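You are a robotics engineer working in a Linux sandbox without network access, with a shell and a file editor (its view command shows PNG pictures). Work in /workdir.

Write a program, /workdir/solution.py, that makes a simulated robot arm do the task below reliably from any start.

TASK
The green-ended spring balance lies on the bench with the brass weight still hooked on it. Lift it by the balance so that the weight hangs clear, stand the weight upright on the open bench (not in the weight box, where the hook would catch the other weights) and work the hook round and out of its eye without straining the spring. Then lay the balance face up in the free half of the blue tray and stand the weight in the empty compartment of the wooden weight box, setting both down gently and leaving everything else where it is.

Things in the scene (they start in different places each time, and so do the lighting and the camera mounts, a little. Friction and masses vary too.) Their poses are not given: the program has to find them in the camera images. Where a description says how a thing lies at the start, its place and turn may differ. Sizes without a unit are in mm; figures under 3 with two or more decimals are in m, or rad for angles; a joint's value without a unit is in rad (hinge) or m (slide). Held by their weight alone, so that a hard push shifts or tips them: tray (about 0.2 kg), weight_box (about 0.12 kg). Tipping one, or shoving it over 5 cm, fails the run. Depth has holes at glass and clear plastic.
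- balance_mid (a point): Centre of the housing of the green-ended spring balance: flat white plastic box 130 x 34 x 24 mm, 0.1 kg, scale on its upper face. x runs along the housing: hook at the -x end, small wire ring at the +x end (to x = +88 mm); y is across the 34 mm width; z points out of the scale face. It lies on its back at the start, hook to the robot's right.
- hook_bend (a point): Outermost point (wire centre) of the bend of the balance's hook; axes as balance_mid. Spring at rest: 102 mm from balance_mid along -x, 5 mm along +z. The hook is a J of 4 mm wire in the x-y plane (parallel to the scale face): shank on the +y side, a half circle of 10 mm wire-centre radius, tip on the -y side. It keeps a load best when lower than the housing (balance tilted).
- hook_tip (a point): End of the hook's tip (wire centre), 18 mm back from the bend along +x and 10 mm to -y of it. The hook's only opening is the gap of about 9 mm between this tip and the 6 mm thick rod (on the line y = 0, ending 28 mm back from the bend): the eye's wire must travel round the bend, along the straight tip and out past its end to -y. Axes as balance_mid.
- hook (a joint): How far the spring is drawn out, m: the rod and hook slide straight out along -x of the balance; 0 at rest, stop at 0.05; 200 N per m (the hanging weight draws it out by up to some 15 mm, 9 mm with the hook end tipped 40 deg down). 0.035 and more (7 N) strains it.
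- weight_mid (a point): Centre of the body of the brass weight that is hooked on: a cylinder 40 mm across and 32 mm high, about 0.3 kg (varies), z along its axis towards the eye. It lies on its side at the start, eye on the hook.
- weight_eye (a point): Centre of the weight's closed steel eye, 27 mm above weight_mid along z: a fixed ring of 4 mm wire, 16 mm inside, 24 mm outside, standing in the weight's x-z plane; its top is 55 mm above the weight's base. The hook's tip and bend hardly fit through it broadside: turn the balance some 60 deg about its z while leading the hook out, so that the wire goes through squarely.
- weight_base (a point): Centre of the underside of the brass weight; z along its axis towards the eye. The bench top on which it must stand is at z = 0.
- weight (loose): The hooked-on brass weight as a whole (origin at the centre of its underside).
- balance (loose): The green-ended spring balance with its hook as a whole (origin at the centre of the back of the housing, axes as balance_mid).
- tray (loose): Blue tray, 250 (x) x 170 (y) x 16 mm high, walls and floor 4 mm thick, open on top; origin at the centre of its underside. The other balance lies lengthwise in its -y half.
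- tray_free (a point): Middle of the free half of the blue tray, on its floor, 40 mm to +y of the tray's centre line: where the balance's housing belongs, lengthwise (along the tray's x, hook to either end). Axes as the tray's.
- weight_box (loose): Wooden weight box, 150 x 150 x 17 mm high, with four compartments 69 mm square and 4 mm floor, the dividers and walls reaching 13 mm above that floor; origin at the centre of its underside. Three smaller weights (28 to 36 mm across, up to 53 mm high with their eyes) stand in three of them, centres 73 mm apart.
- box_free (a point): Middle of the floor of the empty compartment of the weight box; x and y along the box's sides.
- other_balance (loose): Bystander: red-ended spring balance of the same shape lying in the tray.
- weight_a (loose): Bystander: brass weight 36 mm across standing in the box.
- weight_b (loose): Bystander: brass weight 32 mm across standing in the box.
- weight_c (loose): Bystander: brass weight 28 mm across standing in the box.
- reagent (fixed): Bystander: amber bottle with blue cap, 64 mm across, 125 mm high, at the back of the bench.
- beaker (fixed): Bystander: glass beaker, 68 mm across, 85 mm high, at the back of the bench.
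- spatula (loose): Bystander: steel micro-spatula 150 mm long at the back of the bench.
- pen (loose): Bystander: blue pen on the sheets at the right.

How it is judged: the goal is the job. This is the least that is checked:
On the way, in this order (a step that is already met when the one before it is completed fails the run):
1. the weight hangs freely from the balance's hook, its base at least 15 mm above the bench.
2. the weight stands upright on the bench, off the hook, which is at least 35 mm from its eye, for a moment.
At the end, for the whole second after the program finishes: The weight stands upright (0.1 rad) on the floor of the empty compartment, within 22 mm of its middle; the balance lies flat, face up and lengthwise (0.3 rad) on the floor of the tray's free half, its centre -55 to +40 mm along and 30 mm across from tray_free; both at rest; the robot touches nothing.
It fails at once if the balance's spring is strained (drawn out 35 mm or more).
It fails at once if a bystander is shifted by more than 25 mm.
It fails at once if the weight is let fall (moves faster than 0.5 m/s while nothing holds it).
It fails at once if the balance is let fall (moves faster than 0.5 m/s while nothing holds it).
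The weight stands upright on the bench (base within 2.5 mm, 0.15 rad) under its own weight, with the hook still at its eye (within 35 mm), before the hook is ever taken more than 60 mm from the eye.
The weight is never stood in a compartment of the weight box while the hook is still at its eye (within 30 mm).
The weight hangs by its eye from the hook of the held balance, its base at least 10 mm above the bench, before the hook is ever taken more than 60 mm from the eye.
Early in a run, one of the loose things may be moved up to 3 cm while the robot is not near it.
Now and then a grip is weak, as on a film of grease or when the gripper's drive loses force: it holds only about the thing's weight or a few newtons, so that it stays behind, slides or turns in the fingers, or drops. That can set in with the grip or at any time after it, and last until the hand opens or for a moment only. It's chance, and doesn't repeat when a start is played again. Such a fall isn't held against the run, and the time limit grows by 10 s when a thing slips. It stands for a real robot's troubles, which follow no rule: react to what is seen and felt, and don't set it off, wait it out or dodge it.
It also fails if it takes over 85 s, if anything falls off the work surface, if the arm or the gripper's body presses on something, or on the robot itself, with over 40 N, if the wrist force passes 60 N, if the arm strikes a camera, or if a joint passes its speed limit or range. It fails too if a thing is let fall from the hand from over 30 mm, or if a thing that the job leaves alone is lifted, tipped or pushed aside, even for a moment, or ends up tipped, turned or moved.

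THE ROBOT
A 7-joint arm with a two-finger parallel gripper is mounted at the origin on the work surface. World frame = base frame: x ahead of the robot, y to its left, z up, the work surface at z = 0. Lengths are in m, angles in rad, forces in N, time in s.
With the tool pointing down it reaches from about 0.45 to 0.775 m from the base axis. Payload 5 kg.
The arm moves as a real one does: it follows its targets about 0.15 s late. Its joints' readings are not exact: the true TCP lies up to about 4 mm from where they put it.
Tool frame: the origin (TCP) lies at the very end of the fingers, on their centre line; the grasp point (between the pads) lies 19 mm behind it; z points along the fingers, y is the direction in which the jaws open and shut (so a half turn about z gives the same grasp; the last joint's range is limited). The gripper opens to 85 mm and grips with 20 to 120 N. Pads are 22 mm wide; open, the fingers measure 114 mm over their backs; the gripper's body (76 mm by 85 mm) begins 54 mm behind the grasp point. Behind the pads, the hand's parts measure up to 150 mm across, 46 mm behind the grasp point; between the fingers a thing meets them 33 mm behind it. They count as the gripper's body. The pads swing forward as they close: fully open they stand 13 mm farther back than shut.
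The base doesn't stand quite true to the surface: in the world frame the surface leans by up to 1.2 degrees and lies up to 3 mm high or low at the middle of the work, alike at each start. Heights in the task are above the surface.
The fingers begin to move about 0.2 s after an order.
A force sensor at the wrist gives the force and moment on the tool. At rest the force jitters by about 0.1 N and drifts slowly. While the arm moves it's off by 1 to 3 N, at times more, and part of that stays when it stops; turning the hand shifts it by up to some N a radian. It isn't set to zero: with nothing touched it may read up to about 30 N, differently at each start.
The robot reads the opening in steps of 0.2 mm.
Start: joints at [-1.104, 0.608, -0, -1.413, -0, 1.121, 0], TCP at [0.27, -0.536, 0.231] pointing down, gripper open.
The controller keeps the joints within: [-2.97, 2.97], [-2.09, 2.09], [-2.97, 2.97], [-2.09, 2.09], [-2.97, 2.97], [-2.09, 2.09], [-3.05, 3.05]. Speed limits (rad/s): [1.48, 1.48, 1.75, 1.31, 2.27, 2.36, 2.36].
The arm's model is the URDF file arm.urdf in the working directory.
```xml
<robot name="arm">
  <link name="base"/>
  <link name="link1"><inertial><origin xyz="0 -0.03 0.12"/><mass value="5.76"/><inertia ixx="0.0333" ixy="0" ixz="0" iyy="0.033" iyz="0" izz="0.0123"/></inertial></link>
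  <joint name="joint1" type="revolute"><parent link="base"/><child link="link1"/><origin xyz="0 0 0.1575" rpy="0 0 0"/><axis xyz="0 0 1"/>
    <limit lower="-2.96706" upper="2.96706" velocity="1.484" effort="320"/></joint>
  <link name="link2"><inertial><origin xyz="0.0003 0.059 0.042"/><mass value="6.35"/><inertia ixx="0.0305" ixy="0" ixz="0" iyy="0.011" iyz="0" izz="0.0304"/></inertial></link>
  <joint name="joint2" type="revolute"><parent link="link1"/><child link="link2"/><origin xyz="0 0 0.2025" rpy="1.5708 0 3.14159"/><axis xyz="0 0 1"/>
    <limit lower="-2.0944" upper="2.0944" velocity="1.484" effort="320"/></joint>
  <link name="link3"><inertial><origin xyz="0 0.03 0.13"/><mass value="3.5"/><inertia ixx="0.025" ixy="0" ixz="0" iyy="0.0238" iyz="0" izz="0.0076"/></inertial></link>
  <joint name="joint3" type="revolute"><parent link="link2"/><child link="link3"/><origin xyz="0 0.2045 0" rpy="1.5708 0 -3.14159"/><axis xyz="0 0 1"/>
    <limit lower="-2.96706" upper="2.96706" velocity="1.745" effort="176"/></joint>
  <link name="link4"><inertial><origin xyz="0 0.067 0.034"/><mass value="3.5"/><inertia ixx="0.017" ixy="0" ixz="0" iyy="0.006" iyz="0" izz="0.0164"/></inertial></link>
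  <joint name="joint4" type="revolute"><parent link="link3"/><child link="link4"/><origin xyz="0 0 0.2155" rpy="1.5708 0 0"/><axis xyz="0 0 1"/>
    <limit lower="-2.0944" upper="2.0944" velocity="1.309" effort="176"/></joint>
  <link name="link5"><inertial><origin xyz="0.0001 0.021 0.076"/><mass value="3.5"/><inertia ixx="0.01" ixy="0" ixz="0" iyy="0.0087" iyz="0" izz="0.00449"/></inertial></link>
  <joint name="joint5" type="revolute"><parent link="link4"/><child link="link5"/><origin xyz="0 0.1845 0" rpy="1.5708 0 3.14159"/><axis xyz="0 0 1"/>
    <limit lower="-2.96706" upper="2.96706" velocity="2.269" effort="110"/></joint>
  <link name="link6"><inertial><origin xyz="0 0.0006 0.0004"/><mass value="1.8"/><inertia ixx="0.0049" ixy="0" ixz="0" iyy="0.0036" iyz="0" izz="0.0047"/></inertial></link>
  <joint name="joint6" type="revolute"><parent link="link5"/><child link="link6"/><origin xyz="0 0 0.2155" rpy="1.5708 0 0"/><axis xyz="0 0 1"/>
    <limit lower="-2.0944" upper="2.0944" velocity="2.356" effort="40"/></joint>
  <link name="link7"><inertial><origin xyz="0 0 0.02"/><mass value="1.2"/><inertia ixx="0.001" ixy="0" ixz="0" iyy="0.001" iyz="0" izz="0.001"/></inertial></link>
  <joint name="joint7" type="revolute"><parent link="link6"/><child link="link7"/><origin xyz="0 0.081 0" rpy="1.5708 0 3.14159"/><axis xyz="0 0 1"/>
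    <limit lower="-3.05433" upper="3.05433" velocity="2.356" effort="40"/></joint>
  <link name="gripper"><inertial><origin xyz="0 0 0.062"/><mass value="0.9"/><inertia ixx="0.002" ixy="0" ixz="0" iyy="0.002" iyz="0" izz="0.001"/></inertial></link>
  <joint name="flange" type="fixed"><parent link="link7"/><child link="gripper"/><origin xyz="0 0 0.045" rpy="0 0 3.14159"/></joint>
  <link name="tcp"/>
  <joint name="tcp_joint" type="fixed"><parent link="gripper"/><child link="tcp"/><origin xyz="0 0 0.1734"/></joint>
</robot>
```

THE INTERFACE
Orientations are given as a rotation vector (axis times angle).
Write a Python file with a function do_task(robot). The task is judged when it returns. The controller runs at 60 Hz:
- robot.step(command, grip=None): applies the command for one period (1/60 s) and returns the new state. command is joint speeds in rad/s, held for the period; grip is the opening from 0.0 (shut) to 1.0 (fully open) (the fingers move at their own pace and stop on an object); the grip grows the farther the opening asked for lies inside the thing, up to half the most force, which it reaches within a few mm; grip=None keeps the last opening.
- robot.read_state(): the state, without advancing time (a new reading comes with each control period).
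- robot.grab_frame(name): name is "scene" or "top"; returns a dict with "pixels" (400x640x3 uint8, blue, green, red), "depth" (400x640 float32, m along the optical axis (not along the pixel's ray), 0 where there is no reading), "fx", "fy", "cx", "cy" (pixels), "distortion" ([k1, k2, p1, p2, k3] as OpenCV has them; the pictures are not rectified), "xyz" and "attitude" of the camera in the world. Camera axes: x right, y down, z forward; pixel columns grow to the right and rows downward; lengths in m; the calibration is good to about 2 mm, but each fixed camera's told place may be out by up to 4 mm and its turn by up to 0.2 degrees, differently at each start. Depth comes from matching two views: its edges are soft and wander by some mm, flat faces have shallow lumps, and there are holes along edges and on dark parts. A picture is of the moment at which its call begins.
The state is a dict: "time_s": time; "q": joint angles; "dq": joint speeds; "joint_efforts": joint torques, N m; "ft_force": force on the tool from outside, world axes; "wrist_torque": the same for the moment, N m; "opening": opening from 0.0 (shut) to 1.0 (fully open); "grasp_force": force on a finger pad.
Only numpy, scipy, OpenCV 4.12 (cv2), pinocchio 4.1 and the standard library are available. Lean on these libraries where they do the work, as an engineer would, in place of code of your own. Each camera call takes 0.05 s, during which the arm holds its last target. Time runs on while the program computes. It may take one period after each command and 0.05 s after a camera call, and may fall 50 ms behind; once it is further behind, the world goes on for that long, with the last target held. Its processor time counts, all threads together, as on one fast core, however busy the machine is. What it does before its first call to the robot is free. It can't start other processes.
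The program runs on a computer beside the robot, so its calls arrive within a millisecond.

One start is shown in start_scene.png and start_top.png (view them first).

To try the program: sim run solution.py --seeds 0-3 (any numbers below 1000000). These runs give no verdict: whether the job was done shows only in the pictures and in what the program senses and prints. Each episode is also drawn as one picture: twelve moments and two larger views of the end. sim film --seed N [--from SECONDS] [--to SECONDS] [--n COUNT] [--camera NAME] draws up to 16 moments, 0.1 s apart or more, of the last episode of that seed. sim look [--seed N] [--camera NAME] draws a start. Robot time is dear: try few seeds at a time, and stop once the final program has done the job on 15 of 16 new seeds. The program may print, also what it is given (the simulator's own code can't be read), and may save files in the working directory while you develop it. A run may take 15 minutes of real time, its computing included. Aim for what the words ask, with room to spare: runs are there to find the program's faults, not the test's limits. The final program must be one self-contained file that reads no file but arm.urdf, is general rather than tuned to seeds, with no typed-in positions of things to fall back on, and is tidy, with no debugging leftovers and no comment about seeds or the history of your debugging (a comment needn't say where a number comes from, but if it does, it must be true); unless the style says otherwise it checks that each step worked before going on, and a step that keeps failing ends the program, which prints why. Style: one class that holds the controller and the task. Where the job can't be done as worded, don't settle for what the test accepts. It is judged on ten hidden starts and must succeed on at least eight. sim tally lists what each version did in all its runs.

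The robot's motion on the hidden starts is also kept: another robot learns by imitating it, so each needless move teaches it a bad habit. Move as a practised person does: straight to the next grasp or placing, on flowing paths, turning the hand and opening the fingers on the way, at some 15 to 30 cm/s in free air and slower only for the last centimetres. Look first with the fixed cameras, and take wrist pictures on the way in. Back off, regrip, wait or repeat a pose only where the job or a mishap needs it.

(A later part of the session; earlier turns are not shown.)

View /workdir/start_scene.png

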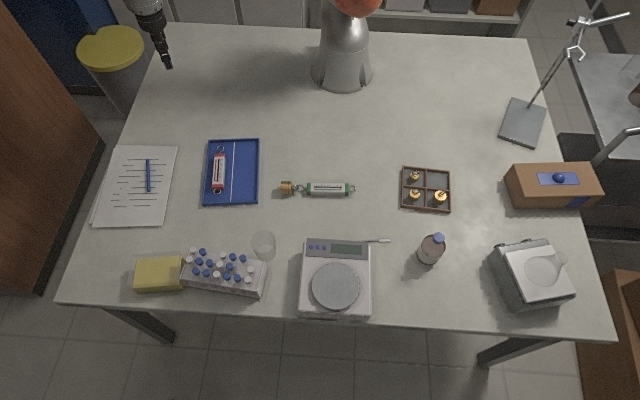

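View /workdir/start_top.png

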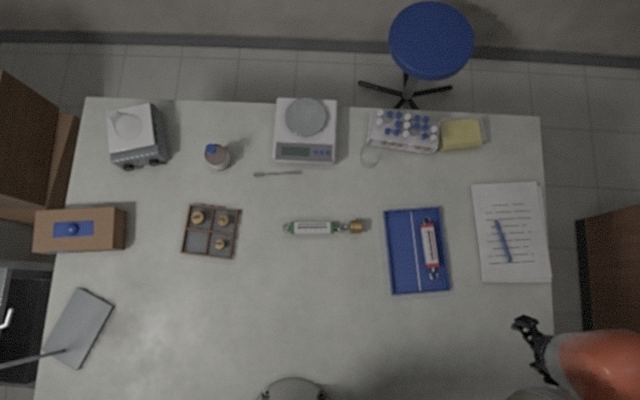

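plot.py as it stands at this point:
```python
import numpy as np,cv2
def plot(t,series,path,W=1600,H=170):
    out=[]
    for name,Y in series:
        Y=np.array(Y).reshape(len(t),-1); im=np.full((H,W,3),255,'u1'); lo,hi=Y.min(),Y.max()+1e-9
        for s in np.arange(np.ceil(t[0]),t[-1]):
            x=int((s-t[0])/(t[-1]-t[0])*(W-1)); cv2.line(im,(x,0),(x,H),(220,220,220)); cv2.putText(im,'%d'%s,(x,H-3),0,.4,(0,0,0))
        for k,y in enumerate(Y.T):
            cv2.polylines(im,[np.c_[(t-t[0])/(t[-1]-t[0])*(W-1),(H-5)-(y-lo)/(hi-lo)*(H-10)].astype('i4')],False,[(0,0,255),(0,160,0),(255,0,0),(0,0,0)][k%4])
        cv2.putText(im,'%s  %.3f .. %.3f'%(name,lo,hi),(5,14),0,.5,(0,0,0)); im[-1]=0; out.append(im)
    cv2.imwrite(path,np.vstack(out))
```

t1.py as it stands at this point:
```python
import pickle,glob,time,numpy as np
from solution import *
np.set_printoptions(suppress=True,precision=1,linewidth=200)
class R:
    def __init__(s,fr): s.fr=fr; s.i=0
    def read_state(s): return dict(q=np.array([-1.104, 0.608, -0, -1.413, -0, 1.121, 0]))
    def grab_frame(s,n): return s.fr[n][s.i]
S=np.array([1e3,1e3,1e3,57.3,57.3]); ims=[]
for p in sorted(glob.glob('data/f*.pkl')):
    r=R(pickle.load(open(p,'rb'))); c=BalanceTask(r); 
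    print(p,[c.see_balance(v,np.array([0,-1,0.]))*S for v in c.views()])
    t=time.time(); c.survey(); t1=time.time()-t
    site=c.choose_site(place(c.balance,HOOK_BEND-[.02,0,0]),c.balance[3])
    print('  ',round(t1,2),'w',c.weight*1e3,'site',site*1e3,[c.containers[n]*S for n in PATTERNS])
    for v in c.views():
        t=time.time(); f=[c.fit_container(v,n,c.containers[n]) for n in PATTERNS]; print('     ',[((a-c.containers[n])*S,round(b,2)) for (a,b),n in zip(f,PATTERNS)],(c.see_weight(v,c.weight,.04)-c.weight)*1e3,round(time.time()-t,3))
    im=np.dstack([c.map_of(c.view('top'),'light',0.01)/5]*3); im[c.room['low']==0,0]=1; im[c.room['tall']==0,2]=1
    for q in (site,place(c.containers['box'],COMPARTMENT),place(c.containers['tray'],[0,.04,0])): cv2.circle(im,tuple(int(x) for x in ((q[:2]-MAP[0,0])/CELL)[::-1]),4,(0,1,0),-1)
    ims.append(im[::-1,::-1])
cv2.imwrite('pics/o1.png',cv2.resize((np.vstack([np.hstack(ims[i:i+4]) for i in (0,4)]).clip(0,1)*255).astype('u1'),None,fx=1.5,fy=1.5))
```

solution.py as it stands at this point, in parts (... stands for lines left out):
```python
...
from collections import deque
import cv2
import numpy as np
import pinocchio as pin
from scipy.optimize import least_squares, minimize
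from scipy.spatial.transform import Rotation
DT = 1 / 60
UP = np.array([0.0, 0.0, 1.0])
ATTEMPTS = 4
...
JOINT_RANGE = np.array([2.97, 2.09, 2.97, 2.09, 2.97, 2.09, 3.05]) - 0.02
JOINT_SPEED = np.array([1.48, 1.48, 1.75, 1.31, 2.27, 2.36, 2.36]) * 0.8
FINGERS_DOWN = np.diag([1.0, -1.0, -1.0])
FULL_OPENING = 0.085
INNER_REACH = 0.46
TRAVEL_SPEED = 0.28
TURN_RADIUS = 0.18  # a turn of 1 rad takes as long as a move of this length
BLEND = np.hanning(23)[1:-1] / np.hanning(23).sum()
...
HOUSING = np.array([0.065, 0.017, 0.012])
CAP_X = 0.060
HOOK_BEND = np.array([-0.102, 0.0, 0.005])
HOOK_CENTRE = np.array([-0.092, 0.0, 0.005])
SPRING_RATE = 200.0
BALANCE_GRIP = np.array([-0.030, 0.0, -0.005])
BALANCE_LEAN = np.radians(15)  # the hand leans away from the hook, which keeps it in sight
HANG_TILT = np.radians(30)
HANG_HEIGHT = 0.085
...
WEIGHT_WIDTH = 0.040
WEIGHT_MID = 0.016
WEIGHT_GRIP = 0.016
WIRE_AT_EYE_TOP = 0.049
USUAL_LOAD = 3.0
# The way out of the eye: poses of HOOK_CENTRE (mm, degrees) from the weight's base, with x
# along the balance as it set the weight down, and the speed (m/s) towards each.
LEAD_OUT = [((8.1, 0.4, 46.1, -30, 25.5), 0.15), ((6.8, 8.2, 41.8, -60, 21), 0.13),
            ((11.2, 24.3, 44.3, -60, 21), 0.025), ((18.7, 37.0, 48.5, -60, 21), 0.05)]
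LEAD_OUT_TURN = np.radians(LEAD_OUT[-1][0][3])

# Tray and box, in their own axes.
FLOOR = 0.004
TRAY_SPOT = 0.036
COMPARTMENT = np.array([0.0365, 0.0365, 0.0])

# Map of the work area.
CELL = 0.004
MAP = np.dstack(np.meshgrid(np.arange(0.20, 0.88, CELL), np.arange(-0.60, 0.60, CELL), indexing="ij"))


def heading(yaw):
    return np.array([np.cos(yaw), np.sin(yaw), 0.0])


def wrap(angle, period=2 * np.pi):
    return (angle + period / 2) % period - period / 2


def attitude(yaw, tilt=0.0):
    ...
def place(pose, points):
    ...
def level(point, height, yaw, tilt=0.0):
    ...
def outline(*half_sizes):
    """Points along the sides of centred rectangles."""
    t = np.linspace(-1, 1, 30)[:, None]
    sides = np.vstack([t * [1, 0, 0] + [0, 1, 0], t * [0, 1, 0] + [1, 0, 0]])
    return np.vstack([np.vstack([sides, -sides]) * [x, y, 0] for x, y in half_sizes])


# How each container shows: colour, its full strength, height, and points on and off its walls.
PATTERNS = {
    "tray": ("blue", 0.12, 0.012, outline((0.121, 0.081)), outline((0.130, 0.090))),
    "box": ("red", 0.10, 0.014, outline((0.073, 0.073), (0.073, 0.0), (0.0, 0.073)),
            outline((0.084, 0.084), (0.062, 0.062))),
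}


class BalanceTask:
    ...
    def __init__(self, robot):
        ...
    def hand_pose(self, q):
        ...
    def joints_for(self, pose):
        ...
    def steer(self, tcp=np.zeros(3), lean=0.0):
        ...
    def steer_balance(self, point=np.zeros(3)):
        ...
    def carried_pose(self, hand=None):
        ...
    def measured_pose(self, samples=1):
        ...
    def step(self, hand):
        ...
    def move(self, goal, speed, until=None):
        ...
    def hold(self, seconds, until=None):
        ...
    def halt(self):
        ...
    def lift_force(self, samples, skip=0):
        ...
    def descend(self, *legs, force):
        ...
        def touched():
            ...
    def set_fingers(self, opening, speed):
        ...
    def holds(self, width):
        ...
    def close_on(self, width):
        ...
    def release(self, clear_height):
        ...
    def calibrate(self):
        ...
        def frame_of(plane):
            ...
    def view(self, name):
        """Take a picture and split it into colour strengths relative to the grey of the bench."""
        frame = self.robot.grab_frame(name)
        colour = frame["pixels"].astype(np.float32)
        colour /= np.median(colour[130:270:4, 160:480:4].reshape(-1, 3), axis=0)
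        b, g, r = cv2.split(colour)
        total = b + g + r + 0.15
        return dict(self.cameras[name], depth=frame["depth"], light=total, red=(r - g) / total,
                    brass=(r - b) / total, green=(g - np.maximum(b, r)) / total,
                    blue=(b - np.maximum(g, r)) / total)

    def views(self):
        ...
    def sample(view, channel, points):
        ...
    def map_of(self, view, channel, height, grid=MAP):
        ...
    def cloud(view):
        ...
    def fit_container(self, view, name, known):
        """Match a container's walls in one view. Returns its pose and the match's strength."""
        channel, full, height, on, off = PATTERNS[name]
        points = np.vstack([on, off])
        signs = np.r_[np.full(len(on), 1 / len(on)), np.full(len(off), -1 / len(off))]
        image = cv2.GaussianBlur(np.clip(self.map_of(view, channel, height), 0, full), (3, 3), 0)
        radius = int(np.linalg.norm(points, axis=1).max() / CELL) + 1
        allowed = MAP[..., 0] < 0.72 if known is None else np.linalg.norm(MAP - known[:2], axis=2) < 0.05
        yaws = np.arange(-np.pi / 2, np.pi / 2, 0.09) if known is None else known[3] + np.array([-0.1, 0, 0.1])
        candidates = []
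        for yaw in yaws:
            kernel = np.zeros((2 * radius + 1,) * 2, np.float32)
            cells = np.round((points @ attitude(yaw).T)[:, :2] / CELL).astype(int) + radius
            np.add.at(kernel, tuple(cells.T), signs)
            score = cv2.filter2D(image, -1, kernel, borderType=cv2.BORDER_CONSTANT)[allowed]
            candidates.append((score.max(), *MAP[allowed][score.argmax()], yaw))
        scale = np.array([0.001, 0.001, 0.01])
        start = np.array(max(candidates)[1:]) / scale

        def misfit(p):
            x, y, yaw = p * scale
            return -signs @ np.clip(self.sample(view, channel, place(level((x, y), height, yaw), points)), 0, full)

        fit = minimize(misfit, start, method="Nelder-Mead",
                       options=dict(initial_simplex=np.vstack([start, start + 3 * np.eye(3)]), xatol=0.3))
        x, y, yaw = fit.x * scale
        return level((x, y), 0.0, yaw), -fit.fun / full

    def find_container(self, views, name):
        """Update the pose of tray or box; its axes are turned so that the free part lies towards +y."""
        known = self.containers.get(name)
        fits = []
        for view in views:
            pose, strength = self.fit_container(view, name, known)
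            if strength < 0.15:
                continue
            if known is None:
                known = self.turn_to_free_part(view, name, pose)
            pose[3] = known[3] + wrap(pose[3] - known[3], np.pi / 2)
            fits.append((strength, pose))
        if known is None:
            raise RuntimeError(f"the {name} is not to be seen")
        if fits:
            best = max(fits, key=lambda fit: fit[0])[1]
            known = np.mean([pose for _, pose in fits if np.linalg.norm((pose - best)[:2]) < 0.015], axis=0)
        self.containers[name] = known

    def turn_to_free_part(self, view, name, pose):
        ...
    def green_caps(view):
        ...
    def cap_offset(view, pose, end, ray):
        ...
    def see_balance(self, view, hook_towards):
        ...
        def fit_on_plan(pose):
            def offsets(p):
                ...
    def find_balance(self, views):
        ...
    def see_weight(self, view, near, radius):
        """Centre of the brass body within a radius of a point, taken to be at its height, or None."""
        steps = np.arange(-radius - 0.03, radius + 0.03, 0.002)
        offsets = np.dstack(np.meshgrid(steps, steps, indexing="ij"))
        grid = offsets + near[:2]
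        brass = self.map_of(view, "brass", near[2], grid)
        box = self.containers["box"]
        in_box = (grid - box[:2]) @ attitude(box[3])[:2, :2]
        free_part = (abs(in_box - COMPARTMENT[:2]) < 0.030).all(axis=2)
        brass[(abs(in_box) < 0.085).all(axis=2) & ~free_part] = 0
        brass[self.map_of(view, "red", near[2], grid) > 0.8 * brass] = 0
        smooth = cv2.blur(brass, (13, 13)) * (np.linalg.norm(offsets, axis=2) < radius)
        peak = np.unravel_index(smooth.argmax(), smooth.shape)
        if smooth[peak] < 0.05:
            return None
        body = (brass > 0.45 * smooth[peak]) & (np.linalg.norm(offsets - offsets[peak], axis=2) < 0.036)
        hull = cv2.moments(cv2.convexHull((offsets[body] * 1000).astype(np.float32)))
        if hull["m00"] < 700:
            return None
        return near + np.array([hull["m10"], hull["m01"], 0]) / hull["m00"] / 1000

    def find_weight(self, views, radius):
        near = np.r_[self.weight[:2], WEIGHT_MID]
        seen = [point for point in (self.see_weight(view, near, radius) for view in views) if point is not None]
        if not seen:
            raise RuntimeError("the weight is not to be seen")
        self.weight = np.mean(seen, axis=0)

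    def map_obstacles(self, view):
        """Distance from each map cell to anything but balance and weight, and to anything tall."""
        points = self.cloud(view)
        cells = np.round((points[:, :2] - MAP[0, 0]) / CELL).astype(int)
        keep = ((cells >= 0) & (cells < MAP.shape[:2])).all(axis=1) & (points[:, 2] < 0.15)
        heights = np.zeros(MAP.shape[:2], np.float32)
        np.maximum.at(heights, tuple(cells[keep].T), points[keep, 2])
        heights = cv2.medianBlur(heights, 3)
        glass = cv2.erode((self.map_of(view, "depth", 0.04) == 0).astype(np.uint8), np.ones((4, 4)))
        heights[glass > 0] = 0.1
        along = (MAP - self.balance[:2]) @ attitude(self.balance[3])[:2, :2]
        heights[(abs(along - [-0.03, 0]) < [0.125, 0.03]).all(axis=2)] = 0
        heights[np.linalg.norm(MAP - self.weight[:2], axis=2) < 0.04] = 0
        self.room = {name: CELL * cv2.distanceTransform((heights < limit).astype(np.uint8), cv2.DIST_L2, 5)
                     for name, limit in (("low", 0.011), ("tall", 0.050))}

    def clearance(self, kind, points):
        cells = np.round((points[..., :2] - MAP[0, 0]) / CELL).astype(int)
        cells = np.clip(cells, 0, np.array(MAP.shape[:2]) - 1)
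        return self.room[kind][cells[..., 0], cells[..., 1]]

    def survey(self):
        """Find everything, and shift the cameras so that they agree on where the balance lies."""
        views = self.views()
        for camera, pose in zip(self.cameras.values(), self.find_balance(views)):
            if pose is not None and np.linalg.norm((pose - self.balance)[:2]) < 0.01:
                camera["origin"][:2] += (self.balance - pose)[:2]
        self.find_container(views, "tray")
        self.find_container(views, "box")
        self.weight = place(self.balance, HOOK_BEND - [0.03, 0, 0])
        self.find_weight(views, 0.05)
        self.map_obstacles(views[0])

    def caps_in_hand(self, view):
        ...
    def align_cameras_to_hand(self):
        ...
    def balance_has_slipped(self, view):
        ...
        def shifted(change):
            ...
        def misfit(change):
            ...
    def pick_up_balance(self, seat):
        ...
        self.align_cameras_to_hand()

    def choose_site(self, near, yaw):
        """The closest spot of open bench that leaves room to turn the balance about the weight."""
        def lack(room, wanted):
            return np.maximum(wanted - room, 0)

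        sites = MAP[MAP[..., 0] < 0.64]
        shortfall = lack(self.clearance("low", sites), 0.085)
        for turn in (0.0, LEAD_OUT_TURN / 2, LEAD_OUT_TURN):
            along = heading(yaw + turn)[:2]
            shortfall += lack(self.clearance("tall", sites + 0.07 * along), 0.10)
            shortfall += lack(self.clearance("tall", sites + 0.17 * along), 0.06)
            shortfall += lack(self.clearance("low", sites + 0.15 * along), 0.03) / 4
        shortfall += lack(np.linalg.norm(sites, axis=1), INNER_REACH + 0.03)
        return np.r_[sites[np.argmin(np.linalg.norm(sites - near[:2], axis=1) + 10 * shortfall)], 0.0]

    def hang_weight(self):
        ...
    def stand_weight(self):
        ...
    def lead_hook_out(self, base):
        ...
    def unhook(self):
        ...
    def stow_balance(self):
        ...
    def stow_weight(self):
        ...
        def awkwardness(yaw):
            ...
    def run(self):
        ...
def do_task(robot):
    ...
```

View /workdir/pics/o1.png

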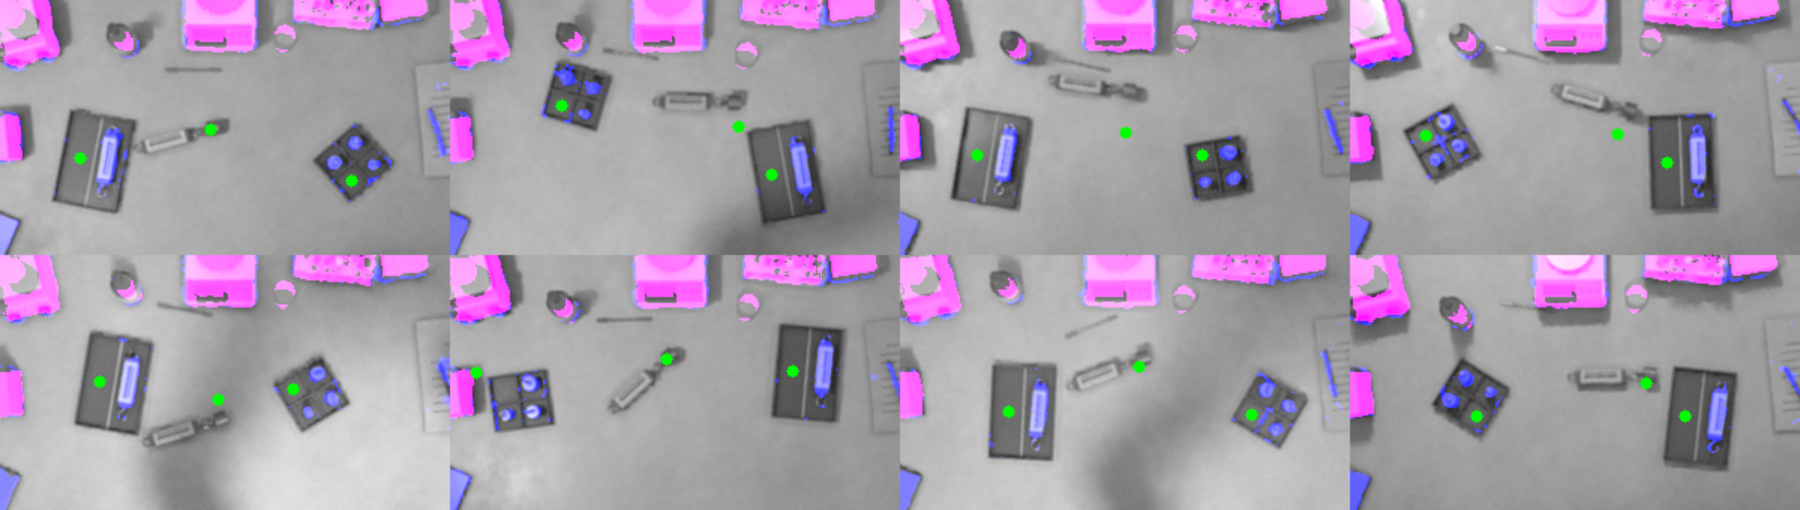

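```bash
cd /workdir; python3 - <<'E'
s=open('solution.py').read()
def rep(a,b):
    global s
    assert s.count(a)==1,a
    s=s.replace(a,b)
rep('''    "tray": ("blue", 0.12, 0.012, outline((0.121, 0.081)), outline((0.130, 0.090))),
    "box": ("red", 0.10, 0.014, outline''','''    "tray": ("blue", 0.12, 0.008, outline((0.121, 0.081)), outline((0.130, 0.090))),
    "box": ("wood", 0.16, 0.008, outline''')
rep('''        return dict(self.cameras[name], depth=frame["depth"], light=total, red=(r - g) / total,
                    brass=(r - b) / total, green=(g - np.maximum(b, r)) / total,
                    blue=(b - np.maximum(g, r)) / total)''','''        camera, depth = self.cameras[name], frame["depth"]
        low = (depth == 0) | (camera["origin"][2] + camera["rays"][..., 2] * depth < 0.05)
        return dict(camera, depth=depth, light=total, red=(r - g) / total, brass=(r - b) / total,
                    green=(g - np.maximum(b, r)) / total, wood=low * (2 * r - g - b) / total,
                    blue=low * (b - np.maximum(g, r)) / total)''')
rep('''        allowed = MAP[..., 0] < 0.72 if known is None else np.linalg.norm(MAP - known[:2], axis=2) < 0.05
''','''        allowed = WORK_AREA if known is None else np.linalg.norm(MAP - known[:2], axis=2) < 0.05
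''')
rep('''indexing="ij"))


def heading''','''indexing="ij"))
WORK_AREA = (MAP[..., 0] < 0.72) & (abs(MAP[..., 1]) < 0.50)


def heading''')
rep('''        self.room = {name: CELL * cv2.distanceTransform((heights < limit).astype(np.uint8), cv2.DIST_L2, 5)
                     for name, limit in (("low", 0.011), ("tall", 0.050))}

    def clearance(self, kind, points):
        cells = np.round((points[..., :2] - MAP[0, 0]) / CELL).astype(int)
        cells = np.clip(cells, 0, np.array(MAP.shape[:2]) - 1)
        return self.room[kind][cells[..., 0], cells[..., 1]]
''','''        self.room = CELL * cv2.distanceTransform((heights < 0.045).astype(np.uint8), cv2.DIST_L2, 5)

    def clearance(self, points, *containers):
        """Distance in plan from points to the tall things and to the named containers."""
        cells = np.round((points[..., :2] - MAP[0, 0]) / CELL).astype(int)
        cells = np.clip(cells, 0, np.array(MAP.shape[:2]) - 1)
        room = self.room[cells[..., 0], cells[..., 1]]
        for name in containers:
            pose = self.containers[name]
            outside = abs((points[..., :2] - pose[:2]) @ attitude(pose[3])[:2, :2]) - HALF_SIZE[name]
            room = np.minimum(room, np.linalg.norm(np.maximum(outside, 0), axis=-1))
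        return room
''')
rep('''FLOOR = 0.004
''','''HALF_SIZE = {"tray": (0.125, 0.085), "box": (0.075, 0.075)}
FLOOR = 0.004
''')
rep('''"""Distance from each map cell to anything but balance and weight, and to anything tall."""''','''"""Distance from each map cell to the nearest tall thing; glass shows as a hole in the depth."""''')
rep('''        along = (MAP - self.balance[:2]) @ attitude(self.balance[3])[:2, :2]
        heights[(abs(along - [-0.03, 0]) < [0.125, 0.03]).all(axis=2)] = 0
''','')
rep('''        sites = MAP[MAP[..., 0] < 0.64]
        shortfall = lack(self.clearance("low", sites), 0.085)''','''        sites = MAP[::2, ::2].reshape(-1, 2)
        sites = sites[(sites[:, 0] < 0.64) & (np.linalg.norm(sites - near[:2], axis=1) < 0.25)]
        shortfall = lack(self.clearance(sites, "tray", "box"), 0.075)''')
rep('''self.clearance("tall", sites + 0.07 * along), 0.10)''','''self.clearance(sites + 0.07 * along), 0.10)''')
rep('''self.clearance("tall", sites + 0.17 * along), 0.06)''','''self.clearance(sites + 0.17 * along), 0.05)''')
rep('''self.clearance("low", sites + 0.15 * along), 0.03) / 4''','''self.clearance(sites + 0.12 * along, "tray", "box"), 0.04)''')
open('solution.py','w').write(s)
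E
sed -i "s/im\[c.room\['low'\]==0,0\]=1; im\[c.room\['tall'\]==0,2\]=1/im[c.room==0,2]=1/" t1.py; OMP_NUM_THREADS=1 python3 t1.py | sed 's/array//g;s/np.float64//g'
cat > devtail.py <<'E'

import pickle,os,time as _t
np.set_printoptions(suppress=True,precision=1,linewidth=200)
_S=np.array([1e3,1e3,1e3,57.3,57.3])
class Dev(BalanceTask):
    log=[];shots=[];marks=[]
    def step(s,h):
        BalanceTask.step(s,h); st=s.state
        s.log.append(np.r_[st['time_s'],st['q'],st['ft_force'],st['wrist_torque'],st['opening'],st['grasp_force']])
    def view(s,n):
        g=s.robot.grab_frame; s.last=None
        class P:
            def grab_frame(_,n): s.last=g(n); return s.last
        r=s.robot; s.robot=P(); v=BalanceTask.view(s,n); s.robot=r
        s.shots.append((n,s.state['time_s'],s.state['q'],s.last)); return v
def _wrap(n):
    f=getattr(BalanceTask,n)
    def g(s,*a,**k):
        t=s.state['time_s']
        try: r=f(s,*a,**k)
        except RuntimeError as e: print('  %.1f-%.1f'%(t,s.state['time_s']),n,'!!',e); raise
        s.marks.append((n,t,s.state['time_s']))
        x=r*_S[:len(r)] if isinstance(r,np.ndarray) else r
        if n=='descend': x=(r,s.carried_pose()*_S)
        if n=='survey': x=(s.balance*_S,[p*_S for p in s.containers.values()])
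        if n=='find_weight': x=s.weight*1e3
        if n=='find_container': x=(a[1],s.containers[a[1]]*_S)
        if n not in QUIET: print('  %.1f-%.1f'%(t,s.state['time_s']),n,str(x).replace('array',''))
        return r
    setattr(Dev,n,g)
QUIET=()
for _n in 'survey pick_up_balance choose_site hang_weight stand_weight lead_hook_out stow_balance stow_weight descend balance_has_slipped find_weight find_container put_down weight_is_upright weight_lie right_weight'.split():
    if hasattr(BalanceTask,_n): _wrap(_n)
def do_task(robot):
    c=Dev(robot)
    if 'FAULT' in globals(): FAULT(c)
    try: c.run()
    except RuntimeError as e: print('Stopped:',e)
    finally:
        end=[robot.grab_frame(n) for n in('top','scene')]
        pickle.dump(dict(log=np.array(c.log),shots=c.shots,marks=c.marks,bench=c.bench.homogeneous,end=end,cont=c.containers),open('data/last.pkl','wb'))
E
cat > dev.sh <<'E'
cat solution.py $FAULT devtail.py > dev.py
for s in "$@"; do sim run dev.py --seeds $s | grep -v "^1 run\|printed:"; mv data/last.pkl data/r$s.pkl; done
E
bash dev.sh 7
```

```text
data/f0_1306.pkl [([506.6, 153.5,  12. , 105.3,   0. ]), ([496.6, 152.7,  12. , 105.3,   0. ])]
   0.29 w [535.7  29.4  16. ] site [536.  32.   0.] [([448.7, 349.4,   0. , -11.2,   0. ]), ([ 445.5, -342.7,    0. ,  130.6,    0. ])]
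      [(([-1. , -0.4,  0. ,  0.3,  0. ]), (0.72)), (([-1.8, -1.4,  0. , -0.4,  0. ]), (0.53))] [-0.2 -1.   0. ] 0.028
      [(([ 0.7,  0.5,  0. , -0.3,  0. ]), (0.63)), (([1.9, 1.3, 0. , 0.4, 0. ]), (0.57))] [0.  0.8 0. ] 0.027
data/f1_1313.pkl [([601.6, -28. ,  12. ,  90. ,   0. ]), ([607.9, -33.7,  12. ,  88.8,   0. ])]
   0.28 w [ 601.9 -159.2   16. ] site [ 544. -112.    0.] [([ 419.3, -298.1,    0. ,   10.1,    0. ]), ([622.2, 259.5,   0. ,  74.1,   0. ])]
      [(([ 0.1, -0.8,  0. ,  0.1,  0. ]), (0.77)), (([ 1.3,  0.1,  0. , -0. ,  0. ]), (0.51))] [ 1.2 -0.6  0. ] 0.029
      [(([ 0. ,  0.3,  0. , -0. ,  0. ]), (0.62)), (([-0.7,  0.2,  0. ,  0.2,  0. ]), (0.59))] [-1.8  1.   0. ] 0.027
data/f2_1665.pkl [([655.1, 113.4,  12. ,  81.2,   0. ]), ([648.7, 116.6,  12. ,  82. ,   0. ])]
   0.27 w [633.2 -14.2  16. ] site [528.  -8.   0.] [([457.5, 356.7,   0. ,  -9.6,   0. ]), ([ 431.3, -249.5,    0. ,    9.3,    0. ])]
      [(([-1.3,  0.8,  0. , -0.1,  0. ]), (0.68)), (([-2.1, -1.1,  0. , -0.3,  0. ]), (0.5))] [-0.2 -0.3  0. ] 0.028
      [(([ 1.2, -0.8,  0. ,  0. ,  0. ]), (0.64)), (([1.8, 1.2, 0. , 0.4, 0. ]), (0.49))] [-0.2 -0.1  0. ] 0.027
data/f3_2017.pkl [([618.1, -24.6,  12. ,  72. ,   0. ]), ([616.9, -22.7,  12. ,  73.4,   0. ])]
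   0.27 w [ 580.4 -147.9   16. ] site [ 528. -120.    0.] [([ 447. , -287.2,    0. ,    2. ,    0. ]), ([499.1, 352.9,   0. ,  28.1,   0. ])]
      [(([-0.4, -0.4,  0. , -0.1,  0. ]), (0.75)), (([-1.2, -1.2,  0. , -1.1,  0. ]), (0.46))] [ 0.7 -0.2  0. ] 0.027
      [(([0.8, 0.7, 0. , 0.1, 0. ]), (0.6)), (([0.3, 1.1, 0. , 0.3, 0. ]), (0.69))] [-0.4  0.5  0. ] 0.026
data/f4_2369.pkl [([399.9, 132.9,  12. , 107.7,   0. ]), ([402.3, 133.2,  12. , 109.5,   0. ])]
   0.27 w [437.5   8.9  16. ] site [496.  16.   0.] [([533.2, 294.7,   0. ,  -9.7,   0. ]), ([ 508.8, -232.4,    0. ,   32.3,    0. ])]
      [(([ 0.9,  0. ,  0. , -0.2,  0. ]), (0.76)), (([-1.5,  0.1,  0. , -0.1,  0. ]), (0.38))] [ 0.6 -0.2  0. ] 0.032
      [(([-1.1, -0.4,  0. ,  0.4,  0. ]), (0.7)), (([1.5, 0.1, 0. , 0.2, 0. ]), (0.53))] [-0.7 -0.2  0. ] 0.026
data/f5_2721.pkl [([520.3, 110.1,  12. , 131.6,   0. ]), ([516.1, 108.7,  12. , 133.6,   0. ])]
   0.26 w [605.6  12.1  16. ] site [600.  16.   0.] [([ 565.1, -356.6,    0. ,   -4.9,    0. ]), ([487.5, 411.5,   0. ,   8.3,   0. ])]
      [(([-2. ,  0.6,  0. , -0.2,  0. ]), (0.75)), (([-1.7, -1.6,  0. ,  0. ,  0. ]), (0.43))] [-0.1 -1.4  0. ] 0.027
      [(([ 1.8, -0.5,  0. ,  0.2,  0. ]), (0.59)), (([ 1.3,  1.6,  0. , -0.1,  0. ]), (0.7))] [0.1 1.2 0. ] 0.026
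data/f6_3073.pkl [([552.7,  70.1,  12. , 111.5,   0. ]), ([556. ,  72.2,  12. , 112.5,   0. ])]
   0.26 w [598.9 -50.5  16. ] site [584. -40.   0.] [([458. , 272.6,   0. ,  -2.7,   0. ]), ([ 463.4, -388.8,    0. ,   59.6,    0. ])]
      [(([-0. ,  0.2,  0. ,  0.1,  0. ]), (0.74)), (([1.1, 0.5, 0. , 0.5, 0. ]), (0.36))] [ 1.7 -0.5  0. ] 0.025
      [(([-0.1, -0.2,  0. , -0. ,  0. ]), (0.63)), (([-1.1, -0.6,  0. , -0.4,  0. ]), (0.65))] [-1.4  0.2  0. ] 0.026
data/f7_3425.pkl [([551.4, -72.9,  12. ,  90.4,   0. ]), ([551.2, -70.1,  12. ,  91. ,   0. ])]
   0.26 w [ 554.4 -202.1   16. ] site [ 544. -184.    0.] [([ 445.7, -336.7,    0. ,   -6.2,    0. ]), ([499.1, 275.5,   0. , 148. ,   0. ])]
      [(([ 0.5, -0.3,  0. ,  0. ,  0. ]), (0.75)), (([-0.8,  1.1,  0. ,  0. ,  0. ]), (0.44))] [ 2.1 -0.   0. ] 0.027
      [(([-0.6,  0.4,  0. , -0.1,  0. ]), (0.56)), (([ 0.6, -1. ,  0. ,  0.2,  0. ]), (0.35))] [-2.3 -0.1  0. ] 0.027
seed 7: ran (23.25 s, 0.23 s of it while the program computed)
  peaks (forces smoothed over 0.04 s; joint_speed as a share of its limit): {'wrist_N': 21.84, 'joint_speed': 0.42}
      0.0-0.0 find_container ('tray', ([ 445.7, -336.8,    0. ,   -6.3,    0. ]))
      0.0-0.0 find_container ('box', ([499.1, 275.3,   0. , 148.3,   0. ]))
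      0.0-0.0 find_weight [ 554.2 -202.1   16. ]
      0.0-0.0 survey (([551.4, -71.5,  12. ,  90.8,   0. ]), [([ 445.7, -336.8,    0. ,   -6.3,    0. ]), ([499.1, 275.3,   0. , 148.3,   0. ])])
      3.1-3.7 descend (False, ([551.4, -71.5,  12. ,  90.8,   0. ]))
      0.0-4.3 pick_up_balance None
      5.8-5.8 choose_site [ 544. -184.    0.]
      6.3-6.3 balance_has_slipped False
      4.3-6.3 hang_weight True
      8.5-8.5 find_container ('tray', ([ 452.8, -338.2,    0. ,   -5.9,    0. ]))
      8.7-8.7 balance_has_slipped False
      6.3-8.7 stand_weight [ 544.  -185.2   -0.4   90.8    0. ]
      8.7-11.7 lead_hook_out True
      12.7-12.7 balance_has_slipped False
      13.0-13.8 descend (True, ([ 464.5, -303.2,   16.2,   -5.9,   -0. ]))
      13.8-13.8 find_weight [ 544.1 -184.2   16. ]
      13.8-13.8 find_container ('box', ([502.5, 275.5,   0. , 148.2,   0. ]))
      11.7-14.7 stow_balance None
      15.8-16.4 descend (False, ([ 544.1, -184.2,    0. ,   13.2,    0. ]))
      19.6-20.5 descend (True, ([452.1, 263.7,   4.5,  13.2,  -0. ]))
      14.7-21.9 stow_weight None
seed 7 drawn, picture: /workdir/pics/film_11_7.png
```

```bash
cd /workdir; cat > vr.py <<'E'
import pickle,sys,numpy as np,cv2,pinocchio as pin
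from plot import plot
from scipy.spatial.transform import Rotation as Ro
m=pin.buildModelFromUrdf('arm.urdf');d=m.createData()
def fk(q): pin.framesForwardKinematics(m,d,np.array(q)); return d.oMf[m.getFrameId('tcp')].homogeneous.copy()
def crop(f,p,w=64,k=4):
    c=(p-f['xyz'])@Ro.from_rotvec(f['attitude']).as_matrix(); u=c[:2]/c[2]; u=u*(1+f['distortion'][0]*(u@u))*f['fx']+[f['cx'],f['cy']]
    return cv2.resize(cv2.getRectSubPix(f['pixels'],(w,w),(float(round(u[0])+.5),float(round(u[1])+.5))),None,fx=k,fy=k,interpolation=cv2.INTER_CUBIC)
if __name__=='__main__':
  R=pickle.load(open('data/r%s.pkl'%sys.argv[1],'rb')); L=R['log']; a,b=map(float,sys.argv[2:4]); L=L[(L[:,0]>a)&(L[:,0]<b)]
  P=np.array([fk(q)[:3,3] for q in L[:,1:8]]); v=np.linalg.norm(np.gradient(P,L[:,0],axis=0),axis=1)
  plot(L[:,0],[('z',P[:,2]),('v',v),('Fxy',L[:,8:10]-L[0,8:10]),('Fz',L[:,10]-L[0,10]),('M',L[:,11:14]-L[0,11:14]),('open,gf',L[:,14:16]*[85,1])],'pics/p.png',H=190)
E
python3 vr.py 7 0 30; cp pics/p.png pics/p0.png; python3 vr.py 7 4.6 12
```

View /workdir/pics/film_11_7.png

View /workdir/pics/p0.png

View /workdir/pics/p.png

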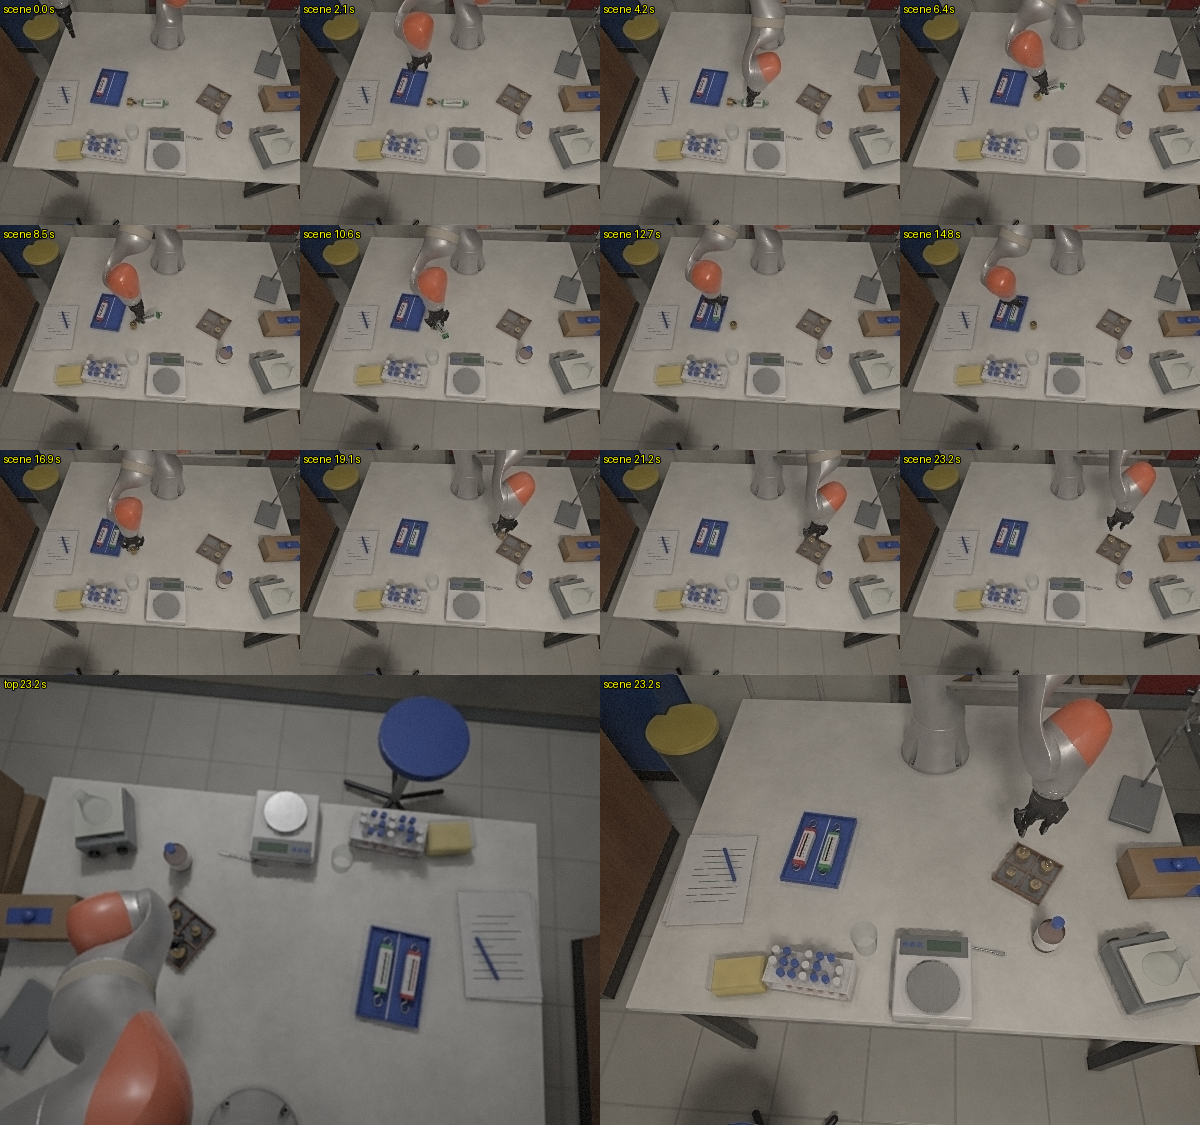

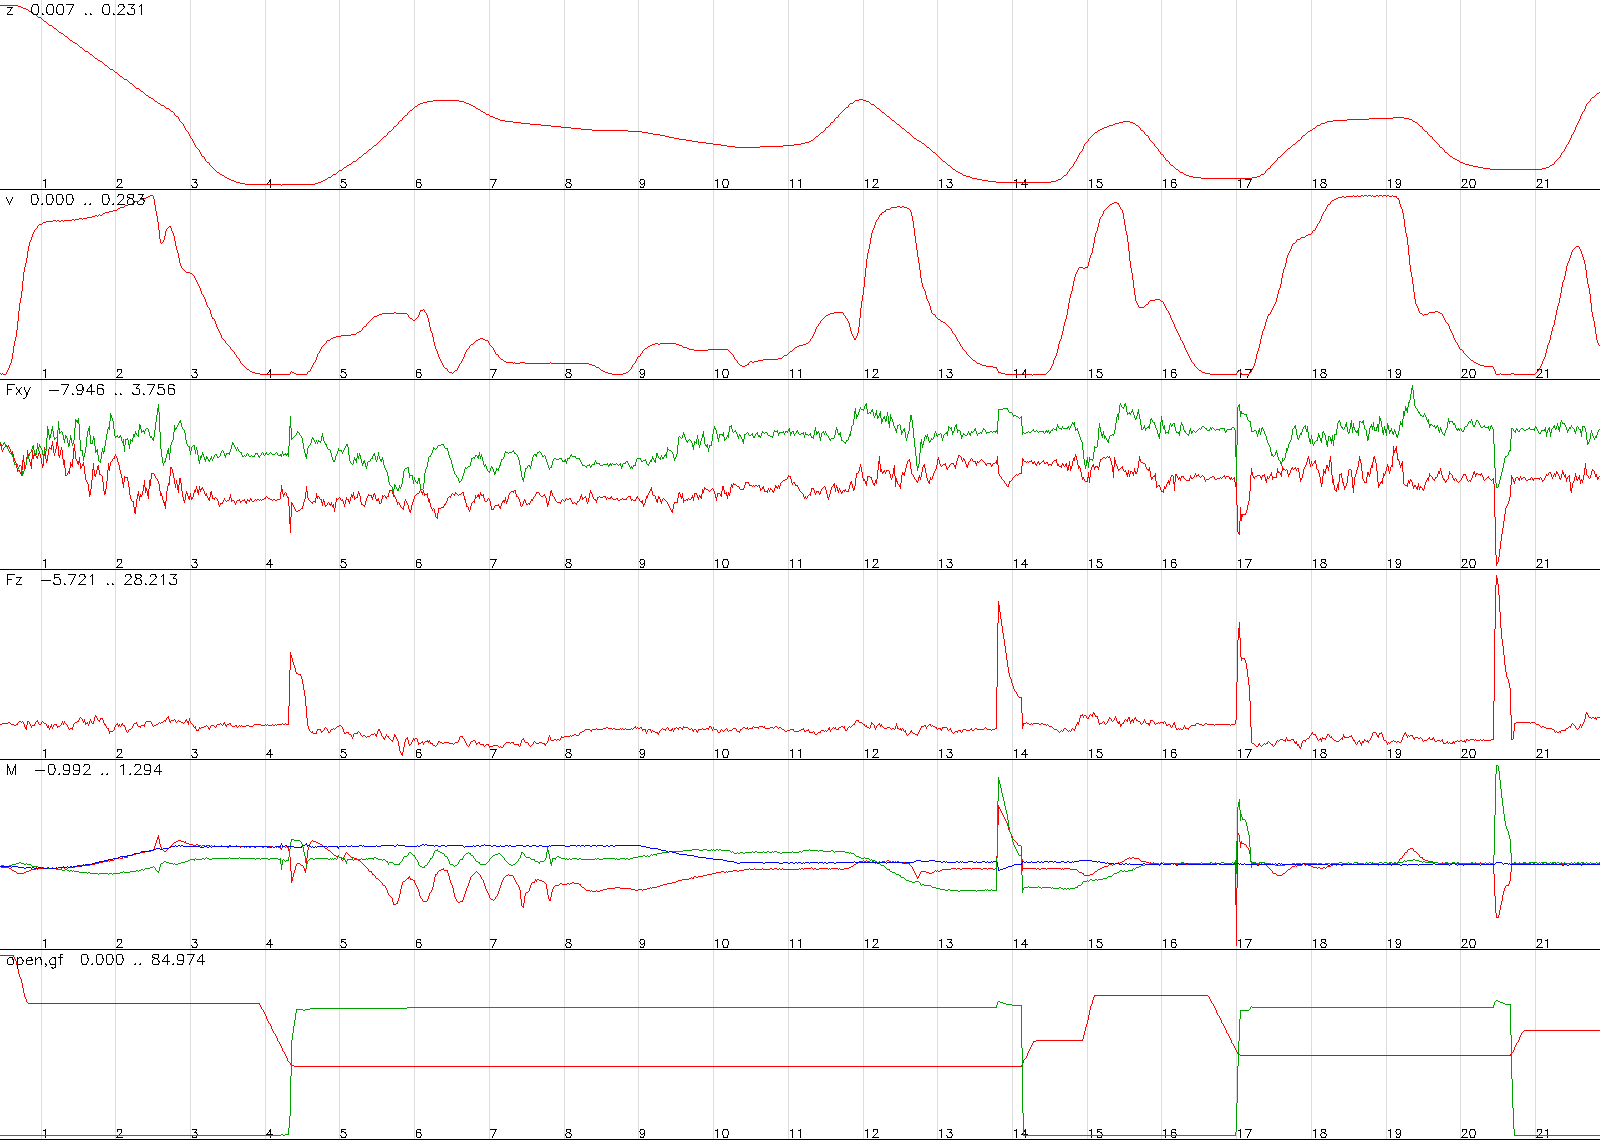

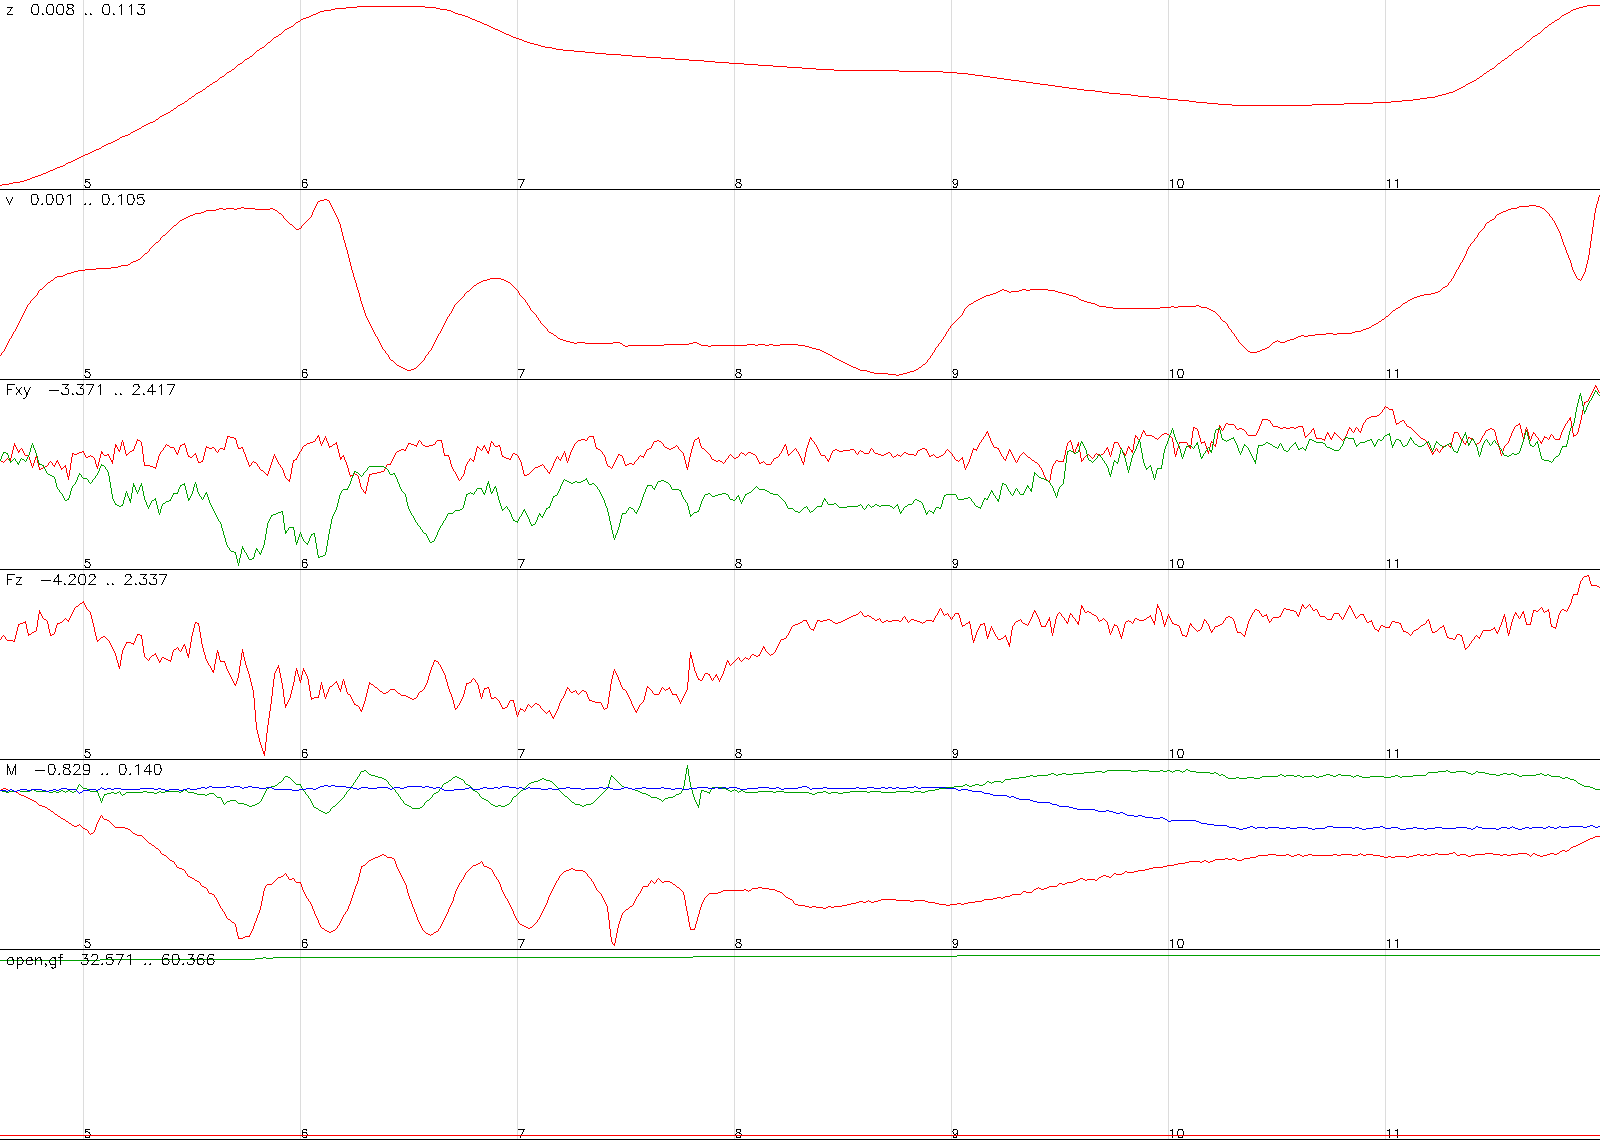

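```bash
cd /workdir; cat > id.py <<'E'
import pickle,numpy as np
np.set_printoptions(suppress=True,precision=2,linewidth=200)
from scipy.optimize import least_squares
from scipy.signal import lsim
L=pickle.load(open('data/e.pkl','rb'))[0]; L=L[L[:,0]<4.3]; t=L[:,0]-L[0,0]; t=np.arange(len(t))/60; u=L[:,14]-L[0,14]; y=L[:,3]-L[0,3]
def f(p): return (lsim(([1],np.polymul([p[0],1],[p[1],1])),np.interp(t-p[2],t,u),t)[1]-y)*1e3
r=least_squares(f,[.08,.03,.02]);print(r.x*1000,np.std(r.fun))
from vr import fk
L=pickle.load(open('data/r7.pkl','rb'))['log']
for a in (13.7,20.38):
    M=L[(L[:,0]>a)][:22]; print(np.array([[fk(l[1:8])[2,3]*1e3,l[10]-M[0,10],l[0]] for l in M]).T)
E
python3 id.py
```

```text
[90.21 34.37 22.3 ] 0.04488233013600423
[[11.68 11.47 11.26 11.05 10.84 10.65 10.57 10.68 10.69 10.7  10.7  10.71 10.72 10.72 10.73 10.73 10.73 10.74 10.74 10.72 10.68 10.66]
 [ 0.    0.17  0.19  0.32  0.28 16.01 24.33 12.66 11.38 10.27  9.34  8.69  7.99  7.41  7.15  6.78  6.38  6.18  6.12  0.3   1.19  1.28]
 [13.72 13.73 13.75 13.77 13.78 13.8  13.82 13.93 13.95 13.97 13.98 14.   14.02 14.03 14.05 14.07 14.08 14.1  14.12 14.13 14.15 14.17]]
[[27.14 26.93 26.72 26.5  26.31 26.2  26.16 26.17 26.19 26.22 26.25 26.26 26.28 26.29 26.3  26.31 26.32 26.33 26.31 26.26 26.25 26.25]
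 [ 0.   -0.05  0.09  0.13 14.46 27.23 31.17 29.08 25.83 22.52 19.68 17.2  15.01 13.54 12.22 11.23 10.3   9.51  0.22  0.39  3.09  3.26]
 [20.38 20.4  20.42 20.43 20.45 20.47 20.48 20.5  20.52 20.53 20.55 20.57 20.58 20.6  20.62 20.63 20.65 20.67 20.68 20.7  20.72 20.73]]
```

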